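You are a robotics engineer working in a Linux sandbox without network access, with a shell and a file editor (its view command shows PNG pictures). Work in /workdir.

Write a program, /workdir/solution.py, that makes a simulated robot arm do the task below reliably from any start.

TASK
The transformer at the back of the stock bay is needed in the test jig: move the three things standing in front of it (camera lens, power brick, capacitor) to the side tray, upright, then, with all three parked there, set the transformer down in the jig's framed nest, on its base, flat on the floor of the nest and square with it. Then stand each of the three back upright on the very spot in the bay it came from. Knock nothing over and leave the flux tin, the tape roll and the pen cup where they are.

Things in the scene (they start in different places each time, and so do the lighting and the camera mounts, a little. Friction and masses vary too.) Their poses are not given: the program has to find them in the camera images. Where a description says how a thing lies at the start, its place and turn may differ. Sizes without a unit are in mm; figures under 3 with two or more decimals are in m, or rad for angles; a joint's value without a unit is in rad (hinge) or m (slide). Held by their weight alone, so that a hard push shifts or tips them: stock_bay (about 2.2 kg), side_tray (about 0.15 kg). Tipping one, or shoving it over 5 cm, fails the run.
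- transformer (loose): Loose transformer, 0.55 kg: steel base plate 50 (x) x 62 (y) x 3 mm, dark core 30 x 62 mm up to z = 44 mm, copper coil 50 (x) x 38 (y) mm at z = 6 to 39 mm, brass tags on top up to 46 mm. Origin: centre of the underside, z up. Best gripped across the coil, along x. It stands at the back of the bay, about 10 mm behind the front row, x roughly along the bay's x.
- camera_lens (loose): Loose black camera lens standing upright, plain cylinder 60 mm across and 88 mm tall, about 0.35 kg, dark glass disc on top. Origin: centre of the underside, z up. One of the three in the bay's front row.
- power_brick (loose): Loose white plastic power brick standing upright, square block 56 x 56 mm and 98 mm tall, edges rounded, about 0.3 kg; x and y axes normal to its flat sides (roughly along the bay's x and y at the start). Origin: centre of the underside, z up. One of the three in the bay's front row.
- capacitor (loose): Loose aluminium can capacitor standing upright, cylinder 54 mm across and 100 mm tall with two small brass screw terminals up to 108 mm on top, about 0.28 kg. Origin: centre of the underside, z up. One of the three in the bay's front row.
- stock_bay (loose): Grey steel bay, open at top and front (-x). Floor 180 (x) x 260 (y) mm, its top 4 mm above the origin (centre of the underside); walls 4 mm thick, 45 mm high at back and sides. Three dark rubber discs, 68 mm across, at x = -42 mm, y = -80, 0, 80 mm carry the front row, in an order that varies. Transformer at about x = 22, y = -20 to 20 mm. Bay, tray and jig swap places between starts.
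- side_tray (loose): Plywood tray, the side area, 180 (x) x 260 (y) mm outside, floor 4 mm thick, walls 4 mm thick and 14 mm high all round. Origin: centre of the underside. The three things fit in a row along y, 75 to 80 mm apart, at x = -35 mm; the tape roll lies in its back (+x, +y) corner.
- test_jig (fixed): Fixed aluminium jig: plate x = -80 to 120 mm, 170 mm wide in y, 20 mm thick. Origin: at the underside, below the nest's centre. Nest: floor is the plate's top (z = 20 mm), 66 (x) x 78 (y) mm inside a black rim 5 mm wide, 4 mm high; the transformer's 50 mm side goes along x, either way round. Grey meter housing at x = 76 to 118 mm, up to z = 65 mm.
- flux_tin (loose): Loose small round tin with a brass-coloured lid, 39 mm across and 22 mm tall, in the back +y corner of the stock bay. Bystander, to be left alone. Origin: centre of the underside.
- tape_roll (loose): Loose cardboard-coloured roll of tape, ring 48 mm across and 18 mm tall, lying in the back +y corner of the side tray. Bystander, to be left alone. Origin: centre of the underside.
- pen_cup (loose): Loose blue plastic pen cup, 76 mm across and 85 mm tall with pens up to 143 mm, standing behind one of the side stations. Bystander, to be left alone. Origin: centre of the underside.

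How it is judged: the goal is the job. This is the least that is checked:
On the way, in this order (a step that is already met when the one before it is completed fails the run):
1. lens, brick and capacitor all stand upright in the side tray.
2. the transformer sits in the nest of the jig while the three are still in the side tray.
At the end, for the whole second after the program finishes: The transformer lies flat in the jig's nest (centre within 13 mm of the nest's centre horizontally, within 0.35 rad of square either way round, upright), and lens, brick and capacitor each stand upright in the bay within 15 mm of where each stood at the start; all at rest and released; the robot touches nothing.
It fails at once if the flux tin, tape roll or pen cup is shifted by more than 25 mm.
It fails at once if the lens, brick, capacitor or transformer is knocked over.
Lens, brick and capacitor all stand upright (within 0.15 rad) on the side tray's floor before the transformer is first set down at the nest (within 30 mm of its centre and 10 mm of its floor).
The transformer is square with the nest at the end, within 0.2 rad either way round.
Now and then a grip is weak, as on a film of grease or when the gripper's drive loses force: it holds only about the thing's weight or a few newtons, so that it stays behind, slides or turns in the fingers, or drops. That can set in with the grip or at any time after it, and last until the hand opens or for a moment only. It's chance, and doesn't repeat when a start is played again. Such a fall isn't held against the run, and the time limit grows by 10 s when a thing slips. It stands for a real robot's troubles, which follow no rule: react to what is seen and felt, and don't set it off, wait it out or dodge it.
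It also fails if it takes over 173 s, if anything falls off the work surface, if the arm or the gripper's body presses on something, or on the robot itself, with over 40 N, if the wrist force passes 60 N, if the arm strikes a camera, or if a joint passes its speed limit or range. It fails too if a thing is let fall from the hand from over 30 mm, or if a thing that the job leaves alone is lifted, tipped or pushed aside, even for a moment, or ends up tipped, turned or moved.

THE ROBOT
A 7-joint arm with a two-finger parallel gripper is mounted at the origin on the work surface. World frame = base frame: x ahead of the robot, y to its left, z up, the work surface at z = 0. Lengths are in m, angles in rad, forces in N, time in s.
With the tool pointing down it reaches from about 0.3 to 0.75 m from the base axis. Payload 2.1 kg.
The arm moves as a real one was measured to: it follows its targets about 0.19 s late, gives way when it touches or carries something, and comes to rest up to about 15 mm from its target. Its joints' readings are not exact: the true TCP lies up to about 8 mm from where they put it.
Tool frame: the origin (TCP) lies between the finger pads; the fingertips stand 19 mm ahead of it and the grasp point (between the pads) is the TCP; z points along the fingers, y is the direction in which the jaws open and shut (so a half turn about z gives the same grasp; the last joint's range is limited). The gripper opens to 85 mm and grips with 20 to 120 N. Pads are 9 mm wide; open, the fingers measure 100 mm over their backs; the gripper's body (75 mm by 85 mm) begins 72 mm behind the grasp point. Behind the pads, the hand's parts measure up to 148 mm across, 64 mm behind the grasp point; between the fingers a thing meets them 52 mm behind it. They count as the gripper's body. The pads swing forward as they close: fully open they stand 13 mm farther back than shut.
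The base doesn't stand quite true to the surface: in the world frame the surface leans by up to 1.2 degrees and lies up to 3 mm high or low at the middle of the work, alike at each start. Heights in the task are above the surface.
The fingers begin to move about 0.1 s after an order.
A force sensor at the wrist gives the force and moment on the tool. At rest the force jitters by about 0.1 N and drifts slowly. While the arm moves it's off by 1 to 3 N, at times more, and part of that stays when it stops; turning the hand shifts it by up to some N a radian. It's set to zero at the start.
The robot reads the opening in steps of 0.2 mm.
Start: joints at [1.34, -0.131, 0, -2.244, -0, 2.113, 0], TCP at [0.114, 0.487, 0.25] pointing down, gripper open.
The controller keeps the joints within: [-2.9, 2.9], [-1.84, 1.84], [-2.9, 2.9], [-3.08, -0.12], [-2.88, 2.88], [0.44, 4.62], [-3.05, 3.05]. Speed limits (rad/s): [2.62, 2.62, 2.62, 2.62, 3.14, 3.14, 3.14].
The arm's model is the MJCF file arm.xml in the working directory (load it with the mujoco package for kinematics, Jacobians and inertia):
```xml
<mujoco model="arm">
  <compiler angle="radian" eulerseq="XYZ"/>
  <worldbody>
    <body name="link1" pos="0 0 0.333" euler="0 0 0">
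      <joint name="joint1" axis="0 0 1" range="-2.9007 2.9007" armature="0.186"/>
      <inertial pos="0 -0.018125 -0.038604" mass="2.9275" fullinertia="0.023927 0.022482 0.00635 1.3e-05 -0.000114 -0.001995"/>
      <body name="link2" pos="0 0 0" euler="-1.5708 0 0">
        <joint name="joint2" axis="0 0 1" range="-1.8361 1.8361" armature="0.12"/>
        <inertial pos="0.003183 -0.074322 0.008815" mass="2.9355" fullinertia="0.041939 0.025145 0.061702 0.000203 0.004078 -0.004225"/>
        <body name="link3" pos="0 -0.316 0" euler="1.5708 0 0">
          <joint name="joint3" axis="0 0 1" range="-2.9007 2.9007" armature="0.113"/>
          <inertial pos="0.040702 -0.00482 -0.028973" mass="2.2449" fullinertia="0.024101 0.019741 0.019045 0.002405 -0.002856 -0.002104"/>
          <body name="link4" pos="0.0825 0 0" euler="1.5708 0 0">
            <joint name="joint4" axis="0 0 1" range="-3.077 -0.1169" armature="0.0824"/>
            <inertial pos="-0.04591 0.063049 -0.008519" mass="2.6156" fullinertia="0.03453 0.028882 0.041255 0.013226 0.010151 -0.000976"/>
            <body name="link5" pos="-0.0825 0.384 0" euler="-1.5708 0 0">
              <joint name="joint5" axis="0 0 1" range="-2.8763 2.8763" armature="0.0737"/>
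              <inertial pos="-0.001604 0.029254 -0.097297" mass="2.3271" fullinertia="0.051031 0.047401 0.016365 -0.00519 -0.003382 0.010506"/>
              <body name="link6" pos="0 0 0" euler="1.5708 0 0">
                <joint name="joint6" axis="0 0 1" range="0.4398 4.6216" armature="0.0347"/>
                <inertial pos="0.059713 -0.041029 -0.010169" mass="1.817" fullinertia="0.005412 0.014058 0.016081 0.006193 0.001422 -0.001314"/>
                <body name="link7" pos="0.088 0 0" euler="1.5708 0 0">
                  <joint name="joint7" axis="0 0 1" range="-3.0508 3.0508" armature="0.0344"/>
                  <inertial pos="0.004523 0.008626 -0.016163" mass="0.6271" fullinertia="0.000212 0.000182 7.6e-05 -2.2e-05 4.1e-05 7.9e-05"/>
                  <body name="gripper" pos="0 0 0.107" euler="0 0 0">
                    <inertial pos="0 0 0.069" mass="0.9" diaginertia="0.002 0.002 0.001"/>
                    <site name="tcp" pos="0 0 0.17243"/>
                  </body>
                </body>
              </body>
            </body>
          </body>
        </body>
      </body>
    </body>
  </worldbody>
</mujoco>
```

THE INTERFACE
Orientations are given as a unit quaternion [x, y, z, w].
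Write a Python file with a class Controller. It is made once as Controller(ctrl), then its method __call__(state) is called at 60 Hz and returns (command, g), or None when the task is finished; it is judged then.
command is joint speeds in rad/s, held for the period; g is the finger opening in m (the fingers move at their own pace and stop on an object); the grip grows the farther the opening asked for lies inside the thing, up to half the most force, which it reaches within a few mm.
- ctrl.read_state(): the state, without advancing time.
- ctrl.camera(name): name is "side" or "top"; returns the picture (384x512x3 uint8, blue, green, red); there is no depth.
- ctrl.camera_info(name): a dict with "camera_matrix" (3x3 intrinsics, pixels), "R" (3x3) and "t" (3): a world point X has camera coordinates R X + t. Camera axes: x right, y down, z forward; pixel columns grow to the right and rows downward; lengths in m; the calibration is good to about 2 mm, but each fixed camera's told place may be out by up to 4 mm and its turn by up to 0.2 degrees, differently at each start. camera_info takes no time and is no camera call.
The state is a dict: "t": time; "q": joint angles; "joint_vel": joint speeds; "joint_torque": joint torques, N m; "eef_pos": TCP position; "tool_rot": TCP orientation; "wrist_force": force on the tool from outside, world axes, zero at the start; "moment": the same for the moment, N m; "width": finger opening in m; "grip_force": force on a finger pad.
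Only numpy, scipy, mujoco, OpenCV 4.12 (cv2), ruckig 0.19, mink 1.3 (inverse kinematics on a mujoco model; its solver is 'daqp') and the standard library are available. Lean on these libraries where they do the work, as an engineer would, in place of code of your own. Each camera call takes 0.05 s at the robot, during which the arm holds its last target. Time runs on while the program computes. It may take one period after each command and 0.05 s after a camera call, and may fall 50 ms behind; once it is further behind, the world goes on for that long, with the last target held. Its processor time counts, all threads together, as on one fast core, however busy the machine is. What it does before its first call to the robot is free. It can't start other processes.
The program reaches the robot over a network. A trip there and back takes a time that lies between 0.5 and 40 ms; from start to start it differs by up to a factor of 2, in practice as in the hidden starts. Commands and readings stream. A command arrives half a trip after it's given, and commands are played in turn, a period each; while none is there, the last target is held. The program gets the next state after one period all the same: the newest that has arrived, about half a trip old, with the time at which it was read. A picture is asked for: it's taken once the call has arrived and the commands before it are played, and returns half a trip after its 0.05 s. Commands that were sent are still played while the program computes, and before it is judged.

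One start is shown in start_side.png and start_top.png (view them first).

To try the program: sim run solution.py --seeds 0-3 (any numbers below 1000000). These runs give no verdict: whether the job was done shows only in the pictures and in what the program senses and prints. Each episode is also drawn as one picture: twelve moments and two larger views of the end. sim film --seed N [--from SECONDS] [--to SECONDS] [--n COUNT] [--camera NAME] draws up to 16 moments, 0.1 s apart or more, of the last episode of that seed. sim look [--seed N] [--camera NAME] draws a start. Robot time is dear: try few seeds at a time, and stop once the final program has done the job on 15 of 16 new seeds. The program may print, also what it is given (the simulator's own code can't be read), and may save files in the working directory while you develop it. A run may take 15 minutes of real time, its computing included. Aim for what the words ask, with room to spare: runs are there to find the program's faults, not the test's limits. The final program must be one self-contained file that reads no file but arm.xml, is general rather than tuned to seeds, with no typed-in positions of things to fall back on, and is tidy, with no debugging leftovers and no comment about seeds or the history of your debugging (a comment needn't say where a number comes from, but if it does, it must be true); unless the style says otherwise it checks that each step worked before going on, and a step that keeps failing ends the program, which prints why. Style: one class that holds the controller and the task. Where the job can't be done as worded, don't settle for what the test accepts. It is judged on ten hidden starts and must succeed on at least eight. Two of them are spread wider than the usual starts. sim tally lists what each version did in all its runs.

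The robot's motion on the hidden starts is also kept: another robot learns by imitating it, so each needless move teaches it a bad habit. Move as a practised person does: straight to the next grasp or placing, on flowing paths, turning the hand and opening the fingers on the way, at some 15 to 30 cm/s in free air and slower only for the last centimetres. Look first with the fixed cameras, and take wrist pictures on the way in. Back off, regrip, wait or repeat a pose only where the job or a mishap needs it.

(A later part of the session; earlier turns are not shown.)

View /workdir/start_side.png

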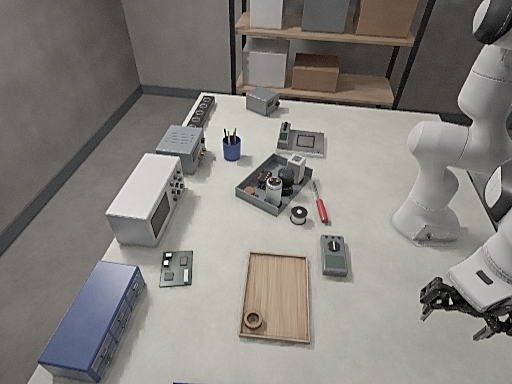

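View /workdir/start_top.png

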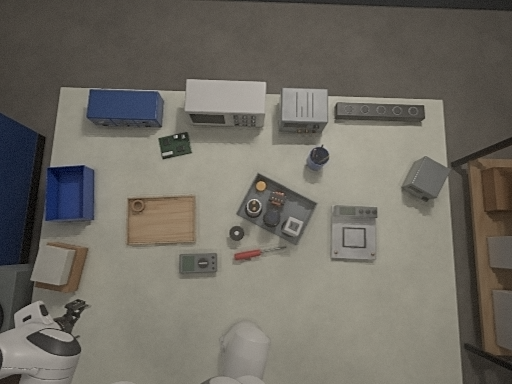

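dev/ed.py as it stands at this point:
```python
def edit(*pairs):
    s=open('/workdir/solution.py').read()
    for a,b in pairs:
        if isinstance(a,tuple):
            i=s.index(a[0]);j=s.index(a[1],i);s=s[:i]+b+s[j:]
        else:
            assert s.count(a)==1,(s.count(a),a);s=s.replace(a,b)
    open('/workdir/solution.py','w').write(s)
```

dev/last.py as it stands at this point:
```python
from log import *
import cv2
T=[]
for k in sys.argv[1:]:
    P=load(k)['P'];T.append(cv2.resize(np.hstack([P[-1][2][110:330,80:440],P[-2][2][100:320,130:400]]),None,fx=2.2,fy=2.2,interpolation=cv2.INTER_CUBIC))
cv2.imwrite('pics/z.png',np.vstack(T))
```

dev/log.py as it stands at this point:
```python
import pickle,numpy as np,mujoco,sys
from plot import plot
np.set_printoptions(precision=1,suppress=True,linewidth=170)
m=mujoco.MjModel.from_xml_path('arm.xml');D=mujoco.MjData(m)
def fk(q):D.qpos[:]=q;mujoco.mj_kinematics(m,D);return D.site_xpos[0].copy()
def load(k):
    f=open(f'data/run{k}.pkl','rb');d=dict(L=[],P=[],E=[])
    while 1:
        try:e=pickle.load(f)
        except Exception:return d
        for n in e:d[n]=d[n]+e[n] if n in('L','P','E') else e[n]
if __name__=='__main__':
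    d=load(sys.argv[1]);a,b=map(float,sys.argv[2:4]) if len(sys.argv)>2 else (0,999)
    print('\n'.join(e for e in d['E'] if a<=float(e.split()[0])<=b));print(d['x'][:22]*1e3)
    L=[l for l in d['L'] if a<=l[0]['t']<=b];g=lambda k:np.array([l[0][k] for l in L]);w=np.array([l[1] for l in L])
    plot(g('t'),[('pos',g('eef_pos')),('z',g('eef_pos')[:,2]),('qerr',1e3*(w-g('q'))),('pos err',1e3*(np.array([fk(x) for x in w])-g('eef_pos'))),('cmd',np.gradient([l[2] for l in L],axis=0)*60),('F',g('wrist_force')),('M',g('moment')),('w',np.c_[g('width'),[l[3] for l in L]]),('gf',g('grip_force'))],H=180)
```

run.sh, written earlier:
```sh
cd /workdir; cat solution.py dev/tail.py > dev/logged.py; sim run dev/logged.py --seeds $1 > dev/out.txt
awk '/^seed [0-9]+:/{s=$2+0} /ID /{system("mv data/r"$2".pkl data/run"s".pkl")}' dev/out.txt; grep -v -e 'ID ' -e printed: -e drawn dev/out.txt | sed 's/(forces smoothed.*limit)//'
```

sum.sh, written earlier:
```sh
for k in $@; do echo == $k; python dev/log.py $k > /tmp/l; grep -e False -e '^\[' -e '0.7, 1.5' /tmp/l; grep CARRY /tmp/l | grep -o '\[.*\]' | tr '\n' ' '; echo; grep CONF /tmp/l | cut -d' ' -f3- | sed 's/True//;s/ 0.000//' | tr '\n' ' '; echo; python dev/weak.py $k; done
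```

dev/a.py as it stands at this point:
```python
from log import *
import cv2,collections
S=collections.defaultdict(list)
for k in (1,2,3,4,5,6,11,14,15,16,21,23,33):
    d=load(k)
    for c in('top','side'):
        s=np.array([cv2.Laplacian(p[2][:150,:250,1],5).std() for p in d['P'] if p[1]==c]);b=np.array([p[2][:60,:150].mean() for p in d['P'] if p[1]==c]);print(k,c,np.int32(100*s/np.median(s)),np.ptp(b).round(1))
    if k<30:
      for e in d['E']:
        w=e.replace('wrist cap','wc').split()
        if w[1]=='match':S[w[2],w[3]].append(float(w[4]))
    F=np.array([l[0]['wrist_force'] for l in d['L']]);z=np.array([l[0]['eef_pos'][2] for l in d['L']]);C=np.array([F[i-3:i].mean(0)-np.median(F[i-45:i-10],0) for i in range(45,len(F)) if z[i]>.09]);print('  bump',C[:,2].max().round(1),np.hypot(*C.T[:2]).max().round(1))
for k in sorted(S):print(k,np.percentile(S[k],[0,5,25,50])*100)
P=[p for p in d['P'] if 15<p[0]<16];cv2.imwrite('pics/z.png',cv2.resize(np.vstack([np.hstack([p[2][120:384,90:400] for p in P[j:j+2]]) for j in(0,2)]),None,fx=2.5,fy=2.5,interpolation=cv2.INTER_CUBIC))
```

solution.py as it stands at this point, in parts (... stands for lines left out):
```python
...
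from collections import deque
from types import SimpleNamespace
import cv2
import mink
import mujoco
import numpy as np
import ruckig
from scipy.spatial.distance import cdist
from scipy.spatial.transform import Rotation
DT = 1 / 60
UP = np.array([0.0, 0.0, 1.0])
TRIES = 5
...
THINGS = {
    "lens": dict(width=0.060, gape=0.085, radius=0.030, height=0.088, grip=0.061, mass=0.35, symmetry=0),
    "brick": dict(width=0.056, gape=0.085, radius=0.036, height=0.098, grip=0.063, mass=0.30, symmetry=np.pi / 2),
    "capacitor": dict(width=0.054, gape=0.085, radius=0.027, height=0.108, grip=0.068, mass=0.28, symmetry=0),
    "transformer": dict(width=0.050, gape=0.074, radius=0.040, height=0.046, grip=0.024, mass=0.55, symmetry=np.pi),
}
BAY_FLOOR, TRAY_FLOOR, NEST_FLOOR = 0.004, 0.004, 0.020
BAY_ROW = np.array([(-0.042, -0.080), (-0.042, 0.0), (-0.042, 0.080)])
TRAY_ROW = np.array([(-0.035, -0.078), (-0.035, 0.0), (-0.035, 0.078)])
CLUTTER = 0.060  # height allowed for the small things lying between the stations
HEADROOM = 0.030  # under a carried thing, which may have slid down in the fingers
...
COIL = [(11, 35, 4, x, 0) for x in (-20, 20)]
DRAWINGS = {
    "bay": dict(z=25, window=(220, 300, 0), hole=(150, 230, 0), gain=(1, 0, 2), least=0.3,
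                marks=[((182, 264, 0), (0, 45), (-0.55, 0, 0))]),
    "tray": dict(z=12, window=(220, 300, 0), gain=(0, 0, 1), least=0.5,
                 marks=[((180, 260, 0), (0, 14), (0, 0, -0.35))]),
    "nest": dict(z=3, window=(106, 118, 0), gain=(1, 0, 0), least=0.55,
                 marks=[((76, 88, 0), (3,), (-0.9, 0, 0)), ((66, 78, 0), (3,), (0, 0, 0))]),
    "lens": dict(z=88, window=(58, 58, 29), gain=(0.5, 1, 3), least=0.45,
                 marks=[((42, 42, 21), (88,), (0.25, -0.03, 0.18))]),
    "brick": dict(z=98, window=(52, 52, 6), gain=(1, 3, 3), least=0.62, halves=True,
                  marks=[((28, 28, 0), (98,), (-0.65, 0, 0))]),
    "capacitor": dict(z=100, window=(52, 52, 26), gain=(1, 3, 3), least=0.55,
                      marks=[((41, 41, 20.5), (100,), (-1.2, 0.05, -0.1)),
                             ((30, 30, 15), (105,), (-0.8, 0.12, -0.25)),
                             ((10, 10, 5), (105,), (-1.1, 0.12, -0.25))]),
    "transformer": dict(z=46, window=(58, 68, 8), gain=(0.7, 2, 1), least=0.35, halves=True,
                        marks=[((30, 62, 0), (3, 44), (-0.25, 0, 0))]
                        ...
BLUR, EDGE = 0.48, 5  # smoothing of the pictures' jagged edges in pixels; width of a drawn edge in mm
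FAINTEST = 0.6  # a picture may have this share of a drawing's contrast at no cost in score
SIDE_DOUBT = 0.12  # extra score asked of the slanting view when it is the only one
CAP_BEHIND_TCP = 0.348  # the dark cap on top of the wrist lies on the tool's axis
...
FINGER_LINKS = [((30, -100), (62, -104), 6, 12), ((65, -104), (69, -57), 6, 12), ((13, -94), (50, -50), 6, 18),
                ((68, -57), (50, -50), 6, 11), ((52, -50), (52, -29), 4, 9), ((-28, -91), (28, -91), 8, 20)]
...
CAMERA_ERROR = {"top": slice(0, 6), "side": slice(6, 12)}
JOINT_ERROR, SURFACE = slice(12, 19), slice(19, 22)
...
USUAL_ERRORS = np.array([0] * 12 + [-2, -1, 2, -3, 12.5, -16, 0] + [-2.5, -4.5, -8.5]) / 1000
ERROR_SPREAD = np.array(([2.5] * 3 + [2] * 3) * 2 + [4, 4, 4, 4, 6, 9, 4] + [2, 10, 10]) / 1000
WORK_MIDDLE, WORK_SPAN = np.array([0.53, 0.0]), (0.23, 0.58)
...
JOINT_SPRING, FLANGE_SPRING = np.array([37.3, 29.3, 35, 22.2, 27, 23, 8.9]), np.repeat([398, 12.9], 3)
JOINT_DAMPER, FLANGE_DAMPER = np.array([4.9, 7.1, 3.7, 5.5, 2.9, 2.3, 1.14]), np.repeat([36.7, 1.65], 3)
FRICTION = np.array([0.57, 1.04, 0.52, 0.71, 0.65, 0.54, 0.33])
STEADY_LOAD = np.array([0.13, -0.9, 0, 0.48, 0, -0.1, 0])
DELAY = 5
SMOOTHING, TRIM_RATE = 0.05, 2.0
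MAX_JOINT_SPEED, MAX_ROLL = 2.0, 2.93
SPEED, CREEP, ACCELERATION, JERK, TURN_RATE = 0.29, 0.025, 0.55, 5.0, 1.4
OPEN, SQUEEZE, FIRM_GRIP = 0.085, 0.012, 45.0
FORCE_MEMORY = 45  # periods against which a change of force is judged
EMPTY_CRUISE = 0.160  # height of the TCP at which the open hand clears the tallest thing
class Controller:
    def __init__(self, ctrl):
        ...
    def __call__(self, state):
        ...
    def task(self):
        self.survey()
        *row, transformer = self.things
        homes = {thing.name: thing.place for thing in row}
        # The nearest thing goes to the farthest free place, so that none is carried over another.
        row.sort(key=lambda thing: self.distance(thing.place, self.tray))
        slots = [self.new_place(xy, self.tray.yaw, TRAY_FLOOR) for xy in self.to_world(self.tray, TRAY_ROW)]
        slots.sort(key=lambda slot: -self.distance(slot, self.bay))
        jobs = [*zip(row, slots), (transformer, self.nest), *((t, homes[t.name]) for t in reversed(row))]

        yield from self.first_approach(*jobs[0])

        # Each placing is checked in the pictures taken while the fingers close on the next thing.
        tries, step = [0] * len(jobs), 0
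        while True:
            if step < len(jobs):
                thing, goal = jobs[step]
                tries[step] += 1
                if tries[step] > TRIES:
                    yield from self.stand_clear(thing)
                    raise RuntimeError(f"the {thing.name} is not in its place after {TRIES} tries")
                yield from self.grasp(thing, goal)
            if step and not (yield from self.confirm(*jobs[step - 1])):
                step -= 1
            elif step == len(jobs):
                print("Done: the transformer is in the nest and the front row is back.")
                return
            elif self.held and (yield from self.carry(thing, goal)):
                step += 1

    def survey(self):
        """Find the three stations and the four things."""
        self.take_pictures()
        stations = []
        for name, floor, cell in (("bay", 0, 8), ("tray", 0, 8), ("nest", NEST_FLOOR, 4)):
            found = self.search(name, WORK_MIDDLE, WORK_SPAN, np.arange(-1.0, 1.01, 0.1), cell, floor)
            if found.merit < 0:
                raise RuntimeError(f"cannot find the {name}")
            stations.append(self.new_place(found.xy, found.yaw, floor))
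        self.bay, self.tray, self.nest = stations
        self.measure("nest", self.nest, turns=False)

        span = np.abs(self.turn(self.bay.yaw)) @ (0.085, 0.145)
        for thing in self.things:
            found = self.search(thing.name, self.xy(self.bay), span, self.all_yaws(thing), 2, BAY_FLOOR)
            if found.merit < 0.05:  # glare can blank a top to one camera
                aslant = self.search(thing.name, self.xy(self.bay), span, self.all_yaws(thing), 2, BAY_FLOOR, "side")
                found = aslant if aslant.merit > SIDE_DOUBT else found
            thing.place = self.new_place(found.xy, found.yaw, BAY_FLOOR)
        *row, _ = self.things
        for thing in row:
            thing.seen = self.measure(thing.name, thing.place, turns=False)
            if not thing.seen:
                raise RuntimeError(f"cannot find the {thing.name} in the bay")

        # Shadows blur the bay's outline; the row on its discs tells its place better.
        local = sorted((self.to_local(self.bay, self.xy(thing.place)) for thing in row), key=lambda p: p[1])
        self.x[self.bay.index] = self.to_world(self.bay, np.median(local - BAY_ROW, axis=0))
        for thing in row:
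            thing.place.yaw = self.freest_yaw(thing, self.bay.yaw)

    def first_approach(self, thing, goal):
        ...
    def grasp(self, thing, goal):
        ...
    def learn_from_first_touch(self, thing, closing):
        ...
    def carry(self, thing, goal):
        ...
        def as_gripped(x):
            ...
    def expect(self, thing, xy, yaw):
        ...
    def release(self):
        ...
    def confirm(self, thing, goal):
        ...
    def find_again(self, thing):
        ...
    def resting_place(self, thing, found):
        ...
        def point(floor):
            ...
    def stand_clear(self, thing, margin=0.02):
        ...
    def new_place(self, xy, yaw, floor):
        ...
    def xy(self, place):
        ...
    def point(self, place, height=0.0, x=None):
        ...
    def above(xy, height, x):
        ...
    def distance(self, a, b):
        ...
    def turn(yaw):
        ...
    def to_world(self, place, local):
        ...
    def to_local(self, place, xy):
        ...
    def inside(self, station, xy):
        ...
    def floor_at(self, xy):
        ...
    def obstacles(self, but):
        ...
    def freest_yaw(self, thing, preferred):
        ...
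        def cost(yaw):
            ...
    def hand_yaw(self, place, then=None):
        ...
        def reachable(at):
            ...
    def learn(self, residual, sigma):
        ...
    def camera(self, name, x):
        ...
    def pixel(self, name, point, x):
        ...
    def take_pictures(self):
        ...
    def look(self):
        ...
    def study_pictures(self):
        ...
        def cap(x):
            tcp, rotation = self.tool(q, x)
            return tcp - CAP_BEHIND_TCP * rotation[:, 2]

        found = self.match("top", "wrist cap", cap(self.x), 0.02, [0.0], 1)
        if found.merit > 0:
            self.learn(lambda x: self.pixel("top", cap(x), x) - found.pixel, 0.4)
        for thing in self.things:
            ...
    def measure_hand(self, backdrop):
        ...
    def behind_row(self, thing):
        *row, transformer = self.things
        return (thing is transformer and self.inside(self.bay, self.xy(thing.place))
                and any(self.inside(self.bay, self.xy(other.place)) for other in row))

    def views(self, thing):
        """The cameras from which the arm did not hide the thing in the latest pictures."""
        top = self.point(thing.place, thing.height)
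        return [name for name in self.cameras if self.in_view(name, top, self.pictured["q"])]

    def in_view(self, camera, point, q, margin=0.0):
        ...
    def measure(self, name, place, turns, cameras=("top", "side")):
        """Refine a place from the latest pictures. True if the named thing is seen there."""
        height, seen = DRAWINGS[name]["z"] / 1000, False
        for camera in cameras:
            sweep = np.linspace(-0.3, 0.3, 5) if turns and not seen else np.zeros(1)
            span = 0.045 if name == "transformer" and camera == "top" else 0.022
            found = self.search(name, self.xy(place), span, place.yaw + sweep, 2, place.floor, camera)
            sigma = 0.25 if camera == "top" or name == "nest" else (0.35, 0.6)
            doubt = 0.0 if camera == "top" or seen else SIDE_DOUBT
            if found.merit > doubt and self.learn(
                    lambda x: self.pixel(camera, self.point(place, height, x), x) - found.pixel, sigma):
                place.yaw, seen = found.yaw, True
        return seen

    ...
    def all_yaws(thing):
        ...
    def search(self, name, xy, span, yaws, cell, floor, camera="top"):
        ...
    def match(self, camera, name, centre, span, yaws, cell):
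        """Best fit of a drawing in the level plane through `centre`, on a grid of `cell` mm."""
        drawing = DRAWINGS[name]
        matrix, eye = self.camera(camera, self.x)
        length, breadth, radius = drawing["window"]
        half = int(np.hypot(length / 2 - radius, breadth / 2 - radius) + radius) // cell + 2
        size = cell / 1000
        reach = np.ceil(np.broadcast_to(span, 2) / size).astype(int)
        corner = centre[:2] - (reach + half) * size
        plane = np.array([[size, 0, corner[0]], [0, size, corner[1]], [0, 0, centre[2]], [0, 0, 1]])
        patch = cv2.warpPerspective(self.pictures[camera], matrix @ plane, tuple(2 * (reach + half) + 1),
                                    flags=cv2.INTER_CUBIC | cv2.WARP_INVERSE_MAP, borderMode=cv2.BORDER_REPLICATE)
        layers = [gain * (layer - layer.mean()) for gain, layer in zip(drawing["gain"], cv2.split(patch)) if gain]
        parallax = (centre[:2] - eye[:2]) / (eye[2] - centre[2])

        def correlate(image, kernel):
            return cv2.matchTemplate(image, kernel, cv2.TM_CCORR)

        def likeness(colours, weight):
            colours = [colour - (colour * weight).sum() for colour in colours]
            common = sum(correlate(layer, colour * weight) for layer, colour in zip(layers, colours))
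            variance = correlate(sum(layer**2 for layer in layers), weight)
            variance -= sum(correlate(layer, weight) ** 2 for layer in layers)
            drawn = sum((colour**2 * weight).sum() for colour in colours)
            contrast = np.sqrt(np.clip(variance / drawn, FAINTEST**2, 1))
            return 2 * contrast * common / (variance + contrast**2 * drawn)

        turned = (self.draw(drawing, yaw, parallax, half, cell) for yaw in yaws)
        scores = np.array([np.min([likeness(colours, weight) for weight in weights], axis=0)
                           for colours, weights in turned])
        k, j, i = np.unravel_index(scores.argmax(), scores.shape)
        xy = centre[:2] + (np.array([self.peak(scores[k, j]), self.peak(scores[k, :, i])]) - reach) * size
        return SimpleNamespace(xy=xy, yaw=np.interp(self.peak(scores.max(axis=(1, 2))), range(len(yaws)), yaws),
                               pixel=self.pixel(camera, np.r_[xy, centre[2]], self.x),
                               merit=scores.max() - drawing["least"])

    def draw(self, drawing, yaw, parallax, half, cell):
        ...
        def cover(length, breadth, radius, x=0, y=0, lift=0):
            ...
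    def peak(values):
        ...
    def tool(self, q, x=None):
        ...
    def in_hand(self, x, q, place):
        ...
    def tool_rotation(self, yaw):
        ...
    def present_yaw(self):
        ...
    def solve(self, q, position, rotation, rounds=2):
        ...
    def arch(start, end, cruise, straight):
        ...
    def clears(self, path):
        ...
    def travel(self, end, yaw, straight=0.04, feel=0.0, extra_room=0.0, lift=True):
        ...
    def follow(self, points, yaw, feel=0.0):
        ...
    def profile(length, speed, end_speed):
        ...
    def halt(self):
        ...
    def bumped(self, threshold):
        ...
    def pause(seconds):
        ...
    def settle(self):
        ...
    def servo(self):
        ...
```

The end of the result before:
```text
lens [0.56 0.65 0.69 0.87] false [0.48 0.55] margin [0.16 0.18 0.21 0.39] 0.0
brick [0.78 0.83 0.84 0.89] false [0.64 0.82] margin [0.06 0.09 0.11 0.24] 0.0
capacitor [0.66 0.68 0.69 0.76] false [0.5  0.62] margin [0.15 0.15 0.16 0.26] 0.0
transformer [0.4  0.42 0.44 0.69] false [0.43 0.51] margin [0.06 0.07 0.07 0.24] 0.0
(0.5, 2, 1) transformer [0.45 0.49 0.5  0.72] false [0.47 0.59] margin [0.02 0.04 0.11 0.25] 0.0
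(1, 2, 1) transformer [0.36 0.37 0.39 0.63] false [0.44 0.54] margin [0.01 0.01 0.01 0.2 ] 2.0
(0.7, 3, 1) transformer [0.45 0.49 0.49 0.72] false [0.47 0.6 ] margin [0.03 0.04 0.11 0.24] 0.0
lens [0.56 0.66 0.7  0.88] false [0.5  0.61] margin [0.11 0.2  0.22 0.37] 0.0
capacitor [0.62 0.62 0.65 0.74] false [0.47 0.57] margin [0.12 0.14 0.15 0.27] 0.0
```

```bash
cd /workdir; sed '/^def ev/,$d' dev/marg.py > dev/a.py; cat >> dev/a.py <<'E'
import cv2
rows=[]
for i in(1,3):
    o=[]
    for c in Cs:
        t=c.things[i];ce=c.above(c.xy(c.bay),.004+S.DRAWINGS[t.name]['z']/1e3,c.x);f=c.match('top',t.name,ce,(.1,.15),c.all_yaws(t),2);s=c.sc.copy();j,k=np.unravel_index(s.argmax(),s.shape);b=s.max();s[max(j-5,0):j+6,max(k-5,0):k+6]=0
        j,k=np.unravel_index(s.argmax(),s.shape);p=c.pixel('top',ce+np.r_[k-s.shape[1]//2,j-s.shape[0]//2,0]*.002,c.x)
        u=((p+f.pixel)/2-25).astype(int);L,r,bl=cv2.split(c.pictures['top'][u[1]:u[1]+50,u[0]:u[0]+50]);v=cv2.resize((np.exp(np.dstack([L+2*bl/3,L-bl/3-r/2,L-bl/3+r/2]))-10).clip(0,255).astype('u1'),None,fx=6,fy=6,interpolation=cv2.INTER_CUBIC)
        for a,col in((f.pixel,(0,255,0)),(p,(0,0,255))):cv2.circle(v,np.int32((a-u+.5)*6),3,col,-1)
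        cv2.putText(v,'%.2f %.2f'%(b,s.max()),(3,15),0,.5,(0,0,255));o.append((b-s.max(),v))
    o.sort(key=lambda a:a[0]);rows+=[np.hstack([a[1] for a in o[j:j+6]]) for j in(0,6)]
cv2.imwrite('pics/z.png',np.vstack(rows))
E
python dev/a.py
```

View /workdir/pics/z.png

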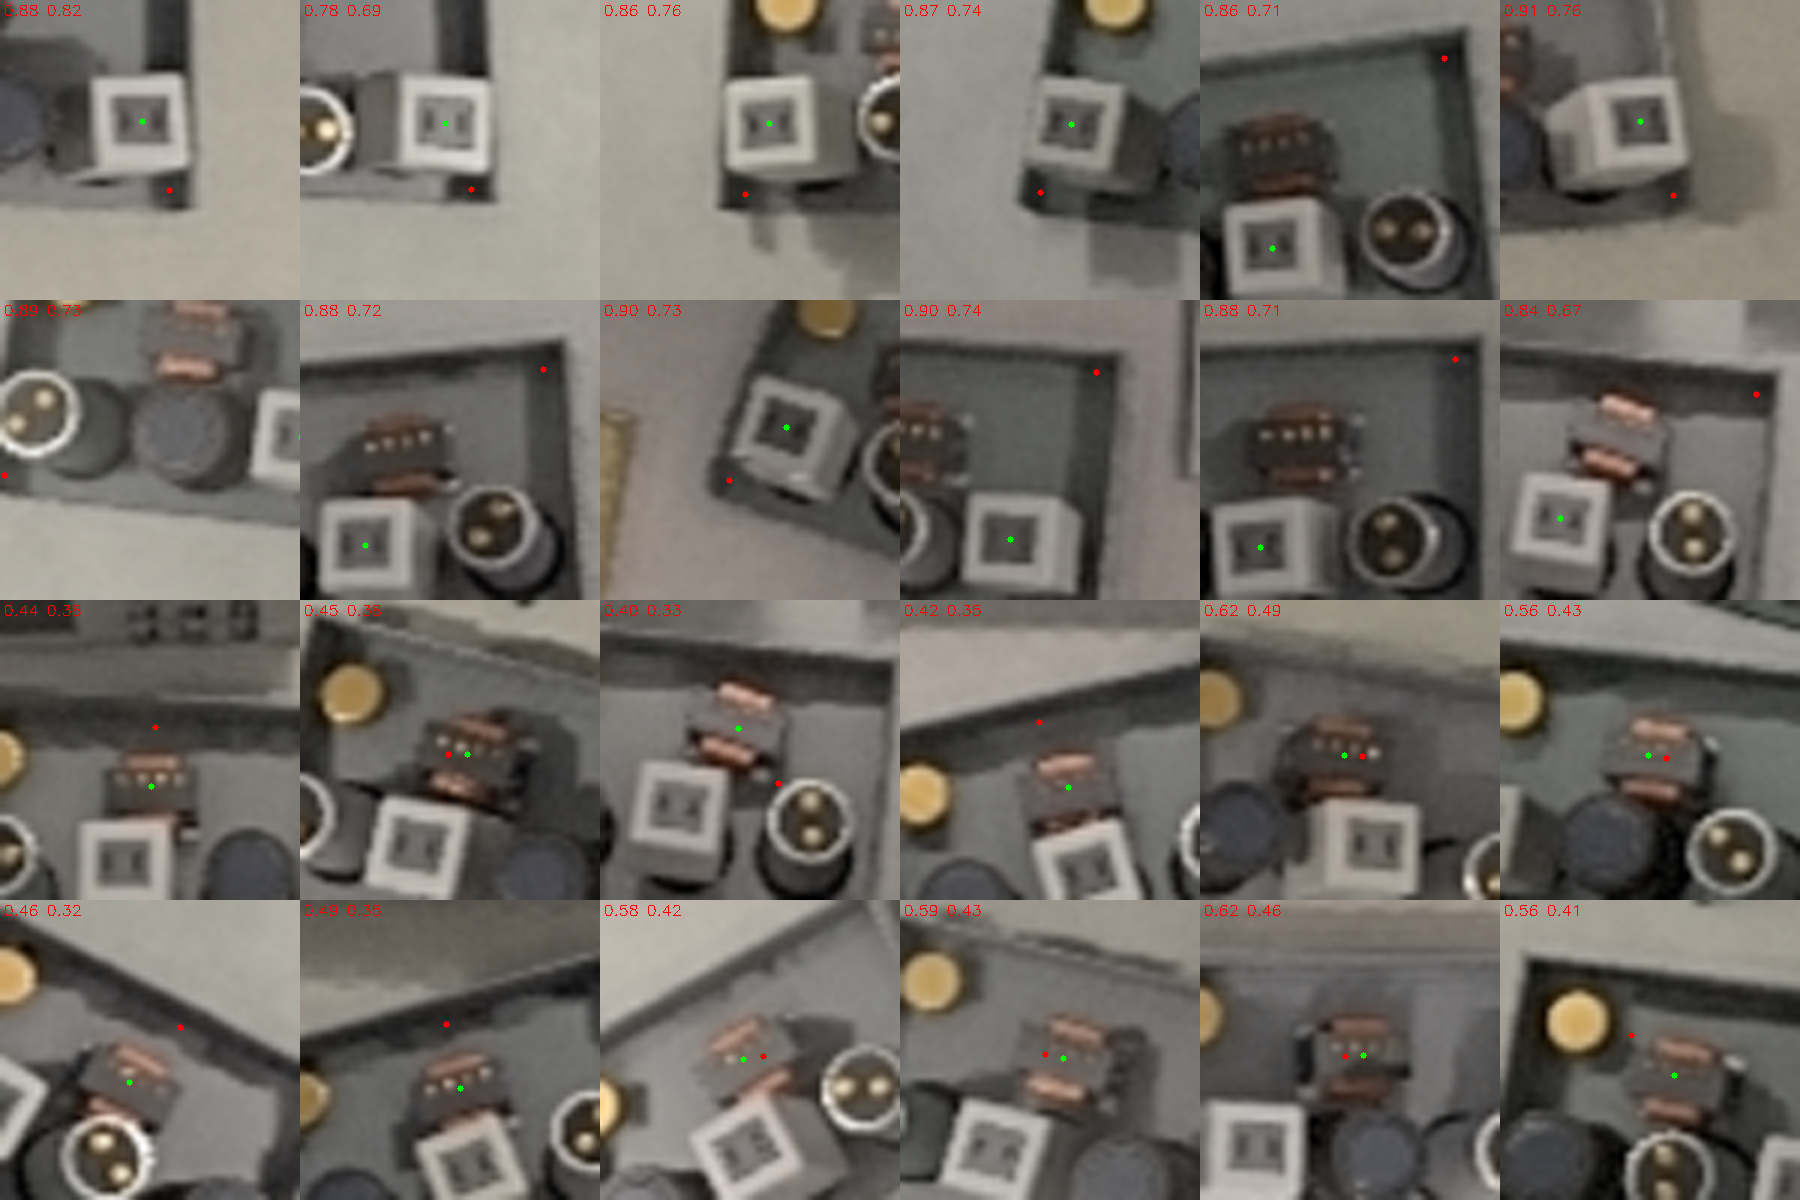

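```bash
cd /workdir/dev; python - <<'E'
from ed import edit
edit(("least=0.62, halves=True,","least=0.65,"),
(("        for thing in self.things:\n            found = self.search(thing.name, self.xy(self.bay)","            thing.seen = self.measure(thing.name, thing.place, turns=False)"),
'''        *row, transformer = self.things
        found = self.search(transformer.name, self.xy(self.bay), 0.1, self.all_yaws(transformer), 2, BAY_FLOOR)
        transformer.place = self.new_place(found.xy, found.yaw, BAY_FLOOR)  # measured once the row is gone
        for thing in row:
            # Glare or a look-alike can mislead one camera: take the find that both see best.
            finds = [self.search(thing.name, self.xy(self.bay), span, self.all_yaws(thing), 2, BAY_FLOOR, camera)
                     for camera in self.cameras]
            found = max(finds, key=lambda f: sum(
                self.search(thing.name, f.xy, 0.018, [f.yaw], 2, BAY_FLOOR, camera).merit for camera in self.cameras))
            thing.place = self.new_place(found.xy, found.yaw, BAY_FLOOR)
'''),
("thing.seen = self.measure(thing.name, thing.place, turns=False)","thing.seen = self.measure(thing.name, thing.place, thing.symmetry)"),
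("""            span = 0.045 if name == "transformer" and camera == "top" else 0.022
""","""            span = 0.022
            if name == "transformer" and camera == "top":
                span, sweep = 0.05, np.r_[sweep, sweep + np.pi]
"""),
("""        return SimpleNamespace(xy=xy, yaw=np.interp(self.peak(scores.max(axis=(1, 2))), range(len(yaws)), yaws),
                               pixel=self.pixel(camera, np.r_[xy, centre[2]], self.x),
""","""        yaw = yaws[k] + (self.peak(scores.max(axis=(1, 2))) - k) * np.ptp(yaws[:2])
        return SimpleNamespace(xy=xy, yaw=yaw, pixel=self.pixel(camera, np.r_[xy, centre[2]], self.x),
"""),
)
E
cd ..; python dev/surv.py | grep -v "^("; bash dev/run.sh 34-35 '{1:(.45,.6),3:(1.0,.06),5:(.6,.5),6:(1.1,.05),7:(.3,.07)}'; bash dev/run.sh 0 '{1:(1.9,.3),5:(1.9,.3)}'; bash dev/run.sh 4 '{4:(1.6,.3),6:(1.85,.3)}'; bash dev/sum.sh 34 35 0 4; python dev/last.py 34 35 0 4
```

View /workdir/pics/z.png

```text
1 transformer [29.4 15.8] 5.81
6 lens [-25.8  81.5] 0.0
6 transformer [ 29.  -44.9] 3.16
16 capacitor [-14.6 -76.3] 0.0
38 transformer [ 31.6 -32.4] 6.22
45 capacitor [ -1.7 -79. ] 0.0
48 transformer [30.1 11.3] 6.01
54 transformer [27.6 -4.7] 3.45
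seed 34: ran (60.64 s, 1.04 s of it while the program computed)
  peaks : {'wrist_N': 35.97, 'joint_speed': 0.38}
    5.9 The grip on the brick has gone weak; setting it down to grip it anew.
    27.0 The transformer slipped from the fingers.
    40.8 The grip on the lens has gone weak; setting it down to grip it anew.
    59.2 Done: the transformer is in the nest and the front row is back.
seed 35: ran (57.98 s, 0.6 s of it while the program computed)
  peaks : {'wrist_N': 36.34, 'joint_speed': 0.35}
    6.0 The grip on the lens has gone weak; setting it down to grip it anew.
    26.6 The transformer met something on the way; going higher.
    27.0 The transformer slipped from the fingers.
    38.0 The grip on the capacitor has gone weak; setting it down to grip it anew.
    56.6 Done: the transformer is in the nest and the front row is back.
2 run
seed 0: ran (14.03 s, 0.53 s of it while the program computed)
  peaks : {'wrist_N': 6.86, 'joint_speed': 0.35}
    8.3 The capacitor slipped from the fingers.
    12.6 Giving up: the capacitor is nowhere to be seen standing upright
1 run
seed 4: ran (53.35 s, 0.59 s of it while the program computed)
  peaks : {'wrist_N': 17.18, 'joint_speed': 0.27}
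    24.8 The transformer slipped from the fingers.
    51.9 Done: the transformer is in the nest and the front row is back.
1 run
== 34
3.93   learn (0.7, 1.5) [-0.06  1.28] True
[  2.9   0.2  -0.   -1.4  -0.6   0.6   2.   -0.8  -0.5  -0.4   0.9  -1.8  -2.1  -4.    1.2  -3.7  16.2 -12.5  -0.1  -4.   -1.  -11.2]
[-0.2 -2.3 65.1] [-0.9 -1.1 65. ] [-3.2 -1.  71.3] [-1.4  0.2 62.9] [-0.3  1.  25.5] [ 2.  -0.3 25.3] [ 2.4  1.4 63. ] [ 1.4 -0.5 59.5] [ 1.4  0.6 70.6] [ 1.4  0.9 65.5] 
brick [ 2.3 -1.5] 0.007  capacitor [ 1.3 -0.7] 0.013  lens [-0.7  2.6] 0.013  lens [-0.5  2.5] 0.013  transformer [ 1.4 -0.5] -0.031  transformer [ 1.4 -0.5] -0.031  lens [-1.4  0.2] 0.014  capacitor [1.  0.4] 0.011  brick [0.6 1.3] 0.009  
34 bri@5 gf0 dw12.7 | bri@8 gf64 dw0.0 | cap@14 gf0 dw2.7 | len@20 gf65 dw0.0 | tra@26 gf0 dw5.8 | tra@33 gf0 dw3.2 | len@40 gf0 dw3.5 | len@42 gf65 dw0.0 | cap@48 gf64 dw0.0 | bri@54 gf65 dw0.0  1.77  0.84 -1.94  1.37 -0.66  9.18  0.5  -0.   -1.66 -1.76 -0.81  9.27 -2.42  1.64 -0.33 -2.15 -0.55 -0.85 -2.3  -0.15 -1.17
== 35
4.07   learn (0.7, 1.5) [0.04 0.08] True
[  0.6   0.1  -3.6  -0.3  -0.1  -0.3   1.7  -0.5   0.7   0.2   1.2  -0.5  -1.3  -2.4   1.5  -3.2  13.3 -17.1   0.   -3.2  -5.4  -6.9]
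[ 0.4 -0.5 62.8] [-0.5 -1.4 62. ] [-1.  -0.6 66. ] [ 0.9 -0.7 70.2] [-0.6 -0.4 25.2] [-0.9 -0.7 25.5] [ 0.1  0.5 69. ] [-0.4  0.2 67.3] [-1.6 -0.3 65. ] [-2.3 -0.2 62.7] 
lens [-0.7 -0.1] 0.008  brick [2.2 2.1] 0.002  capacitor [2.3 1.3] 0.013  capacitor [2.4 1.3] 0.013  transformer [0.7 1.1] 0.047  transformer [0.7 1.1] 0.047  capacitor [ 0.8 -0.8] 0.008  brick [1.4 0.1] -0.007  lens [0.6 1.2] 0.006  
35 len@5 gf0 dw12.7 | len@8 gf64 dw0.0 | bri@14 gf0 dw2.3 | cap@20 gf64 dw0.0 | tra@26 gf0 dw5.8 | tra@31 gf0 dw3.5 | cap@38 gf0 dw2.8 | cap@40 gf65 dw0.0 | bri@46 gf64 dw0.0 | len@52 gf64 dw0.0 -1.98 -0.28 -1.5  -1.23 -0.84  8.94 -0.68 -1.13 -0.51 -2.51 -0.79 12.61  0.44 -0.13 -1.39 -0.45 -1.07 -1.03 -0.61 -0.37 -1.03
== 0
4.48   learn (0.7, 1.5) [0.7  1.26] True
[ -2.5  -0.6  -0.5   0.5  -1.6  -1.3   0.3  -0.4   0.8   0.5   0.5   0.6  -3.3  -0.8   0.8  -1.4  13.8 -13.9   0.   -3.1  -5.4  -8.8]
[-0.6 -1.1 70.4] 

0 cap@6 gf0 dw5.8 
== 4
3.36   learn (0.7, 1.5) [-0.58  1.77] True
[  1.2  -0.2  -0.6  -0.    1.   -2.5   0.5   0.3   1.4   1.4   0.2   2.   -3.3  -1.9   1.3  -6.1  12.8 -14.3   0.   -4.   -1.7  -6.4]
[-0.8 -0.8 64.5] [-1.2 -0.3 70.9] [ 0.2  0.1 63.4] [ 1.  -0.6 25.8] [-0.9 -0.5 26.1] [-2.1  1.6 62. ] [-1.6  1.  69.7] [-1.3  1.9 64.9] 
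brick [0.6 0.7] -0.025  capacitor [-0.6  0.9] 0.005  lens [-0.7 -1.6] 0.006  lens [-0.8 -1.3] 0.006  transformer [-3.  -2.4] 0.003  lens [ 2.  -0.6] 0.005  capacitor [1.7 1. ] 0.004  brick [0.3 1.4] 0.001  
4 bri@5 gf64 dw0.0 | cap@11 gf64 dw0.0 | len@17 gf64 dw0.0 | tra@23 gf0 dw5.8 | tra@29 gf65 dw0.0 | len@36 gf0 dw4.0 | cap@41 gf64 dw0.0 | bri@47 gf65 dw0.0 -1.65  0.93 -1.39 -1.49  0.98 -1.13 -1.21  0.46 -1.1  1.97 3.42 0.68 -0.29 -1.11 20.65  0.03 -1.04 -0.94 -0.74 -0.04 -1.02
```

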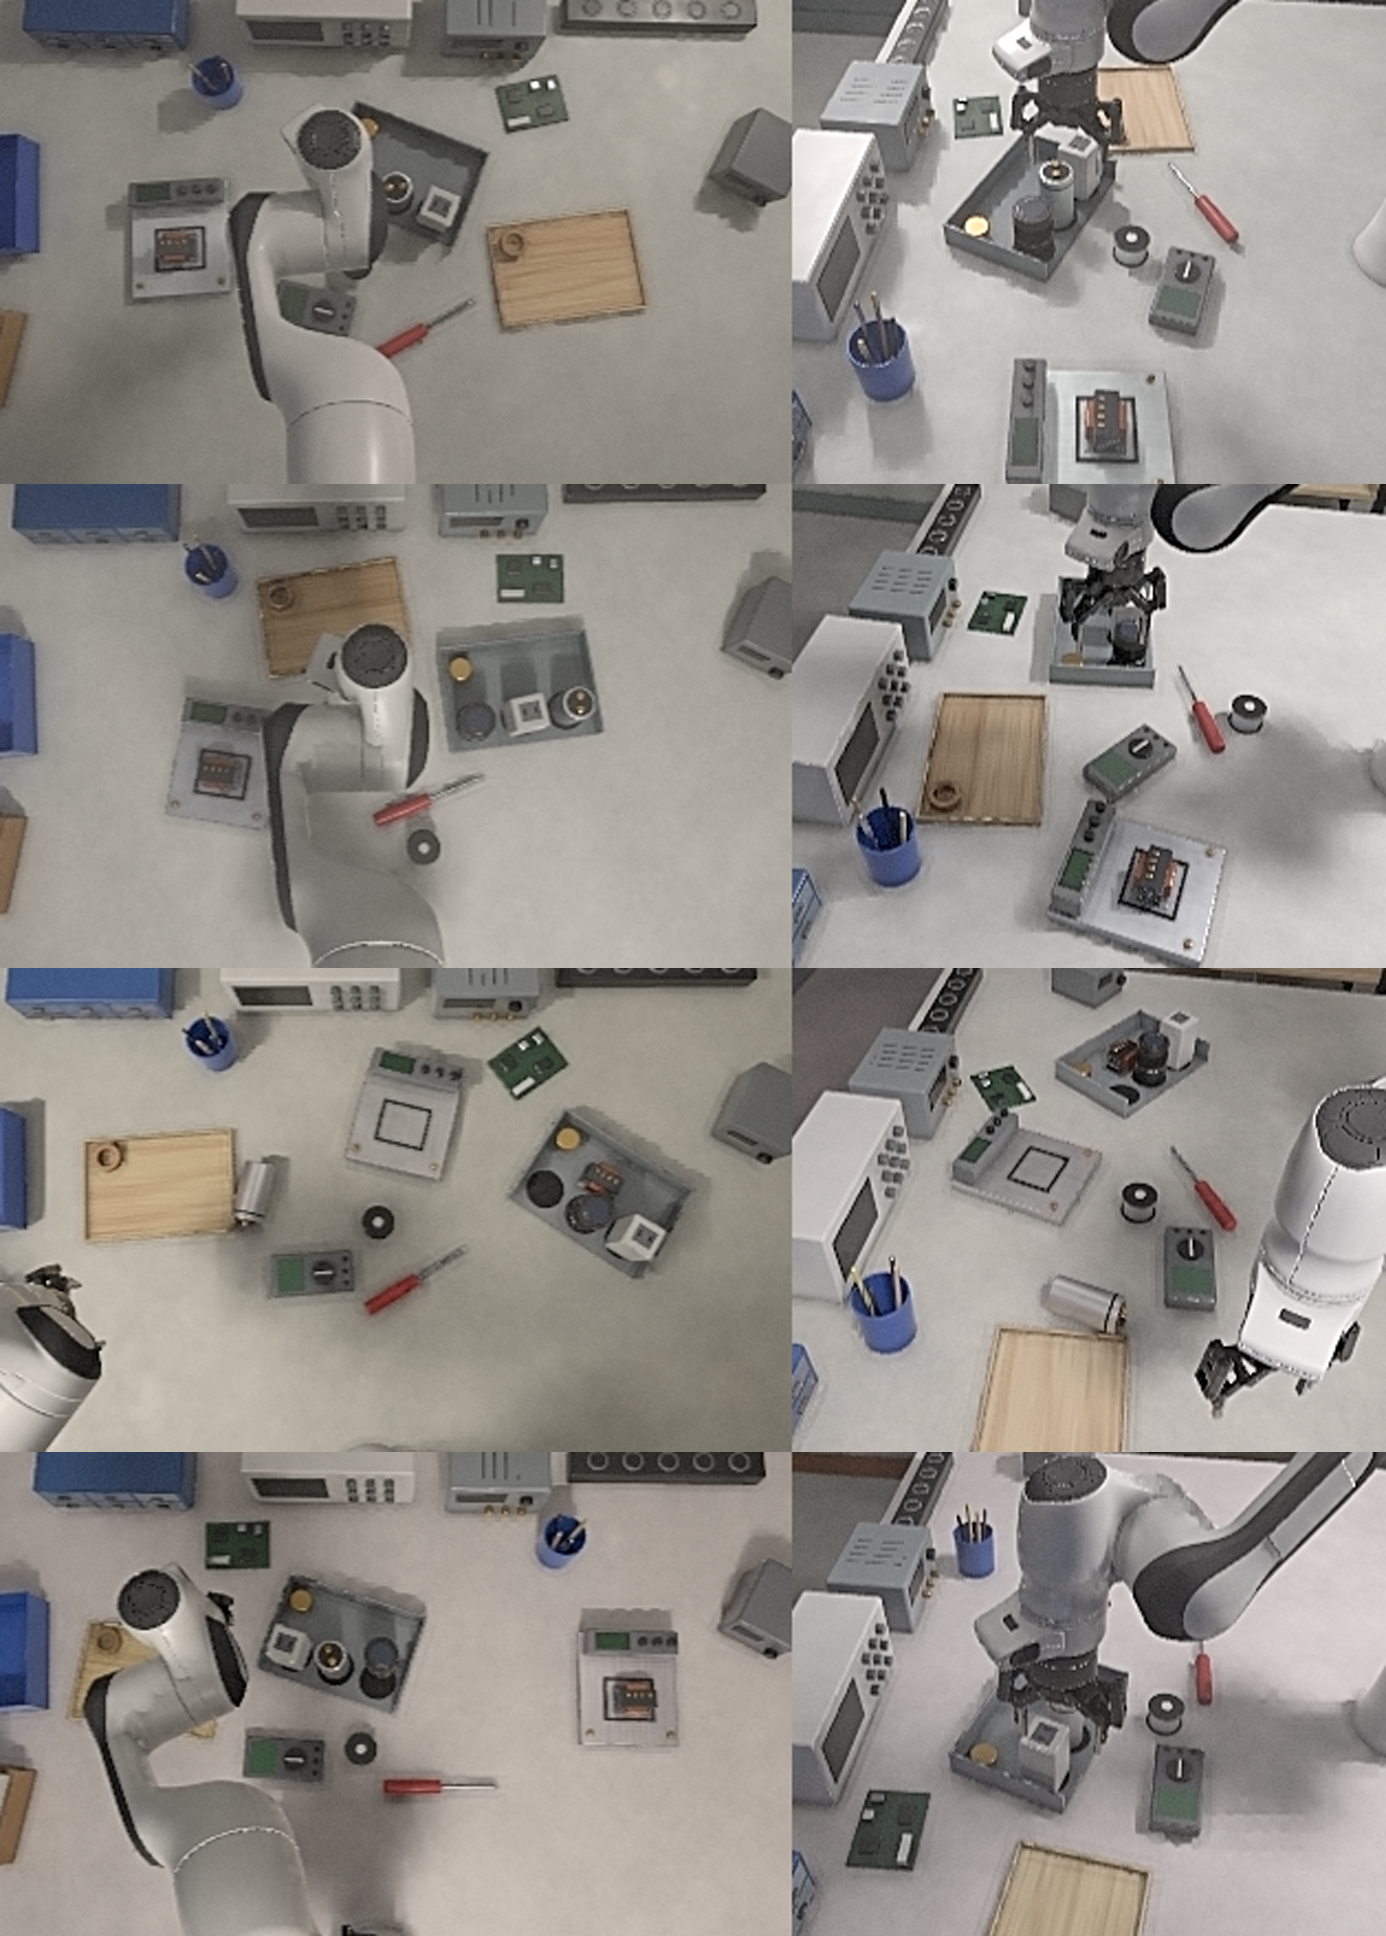

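```bash
cd /workdir; python - <<'E'
import sys;sys.path.insert(0,'dev')
from log import *
for k in(34,35):
    L=load(k)['L'];F=np.convolve([np.linalg.norm(l[0]['wrist_force']) for l in L],np.ones(3)/3,'same');print([(round(L[i][0]['t'],2),int(F[i])) for i in np.flatnonzero(F>16)])
E
python dev/log.py 35 25.5 28 | grep -v match; cp pics/z.png pics/z2.png; python dev/log.py 34 5 9 | grep -v match
```

View /workdir/pics/z.png

```text
[(6.51, 33), (6.53, 43), (6.54, 47), (6.56, 17), (6.59, 16), (6.61, 17)]
[(6.61, 34), (6.62, 43), (6.64, 41), (6.66, 25), (6.67, 21)]
25.72   learn 0.0015 [0.87] True
25.77 CONFIRM capacitor [2.3 1.3] 0.013 True
25.77 CARRY transformer [-0.6 -0.4 25.2] 0.048263 66.75489590234065
26.62 The transformer met something on the way; going higher.
27.03 The transformer slipped from the fingers.
[  0.6   0.1  -3.6  -0.3  -0.1  -0.3   1.7  -0.5   0.7   0.2   1.2  -0.5  -1.3  -2.4   1.5  -3.2  13.3 -17.1   0.   -3.2  -5.4  -6.9]
5.34 CARRY brick [-0.2 -2.3 65.1] 0.054776 64.18922343891865
5.92 The grip on the brick has gone weak; setting it down to grip it anew.
6.64   learn (0.005, 0.001, 0.02) [ 2.41 -5.39 52.32] True
8.00   learn 0.0015 [4.52] True
8.05 CARRY brick [-0.9 -1.1 65. ] 0.054776 64.44604336845941
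[  2.9   0.2  -0.   -1.4  -0.6   0.6   2.   -0.8  -0.5  -0.4   0.9  -1.8  -2.1  -4.    1.2  -3.7  16.2 -12.5  -0.1  -4.   -1.  -11.2]
```

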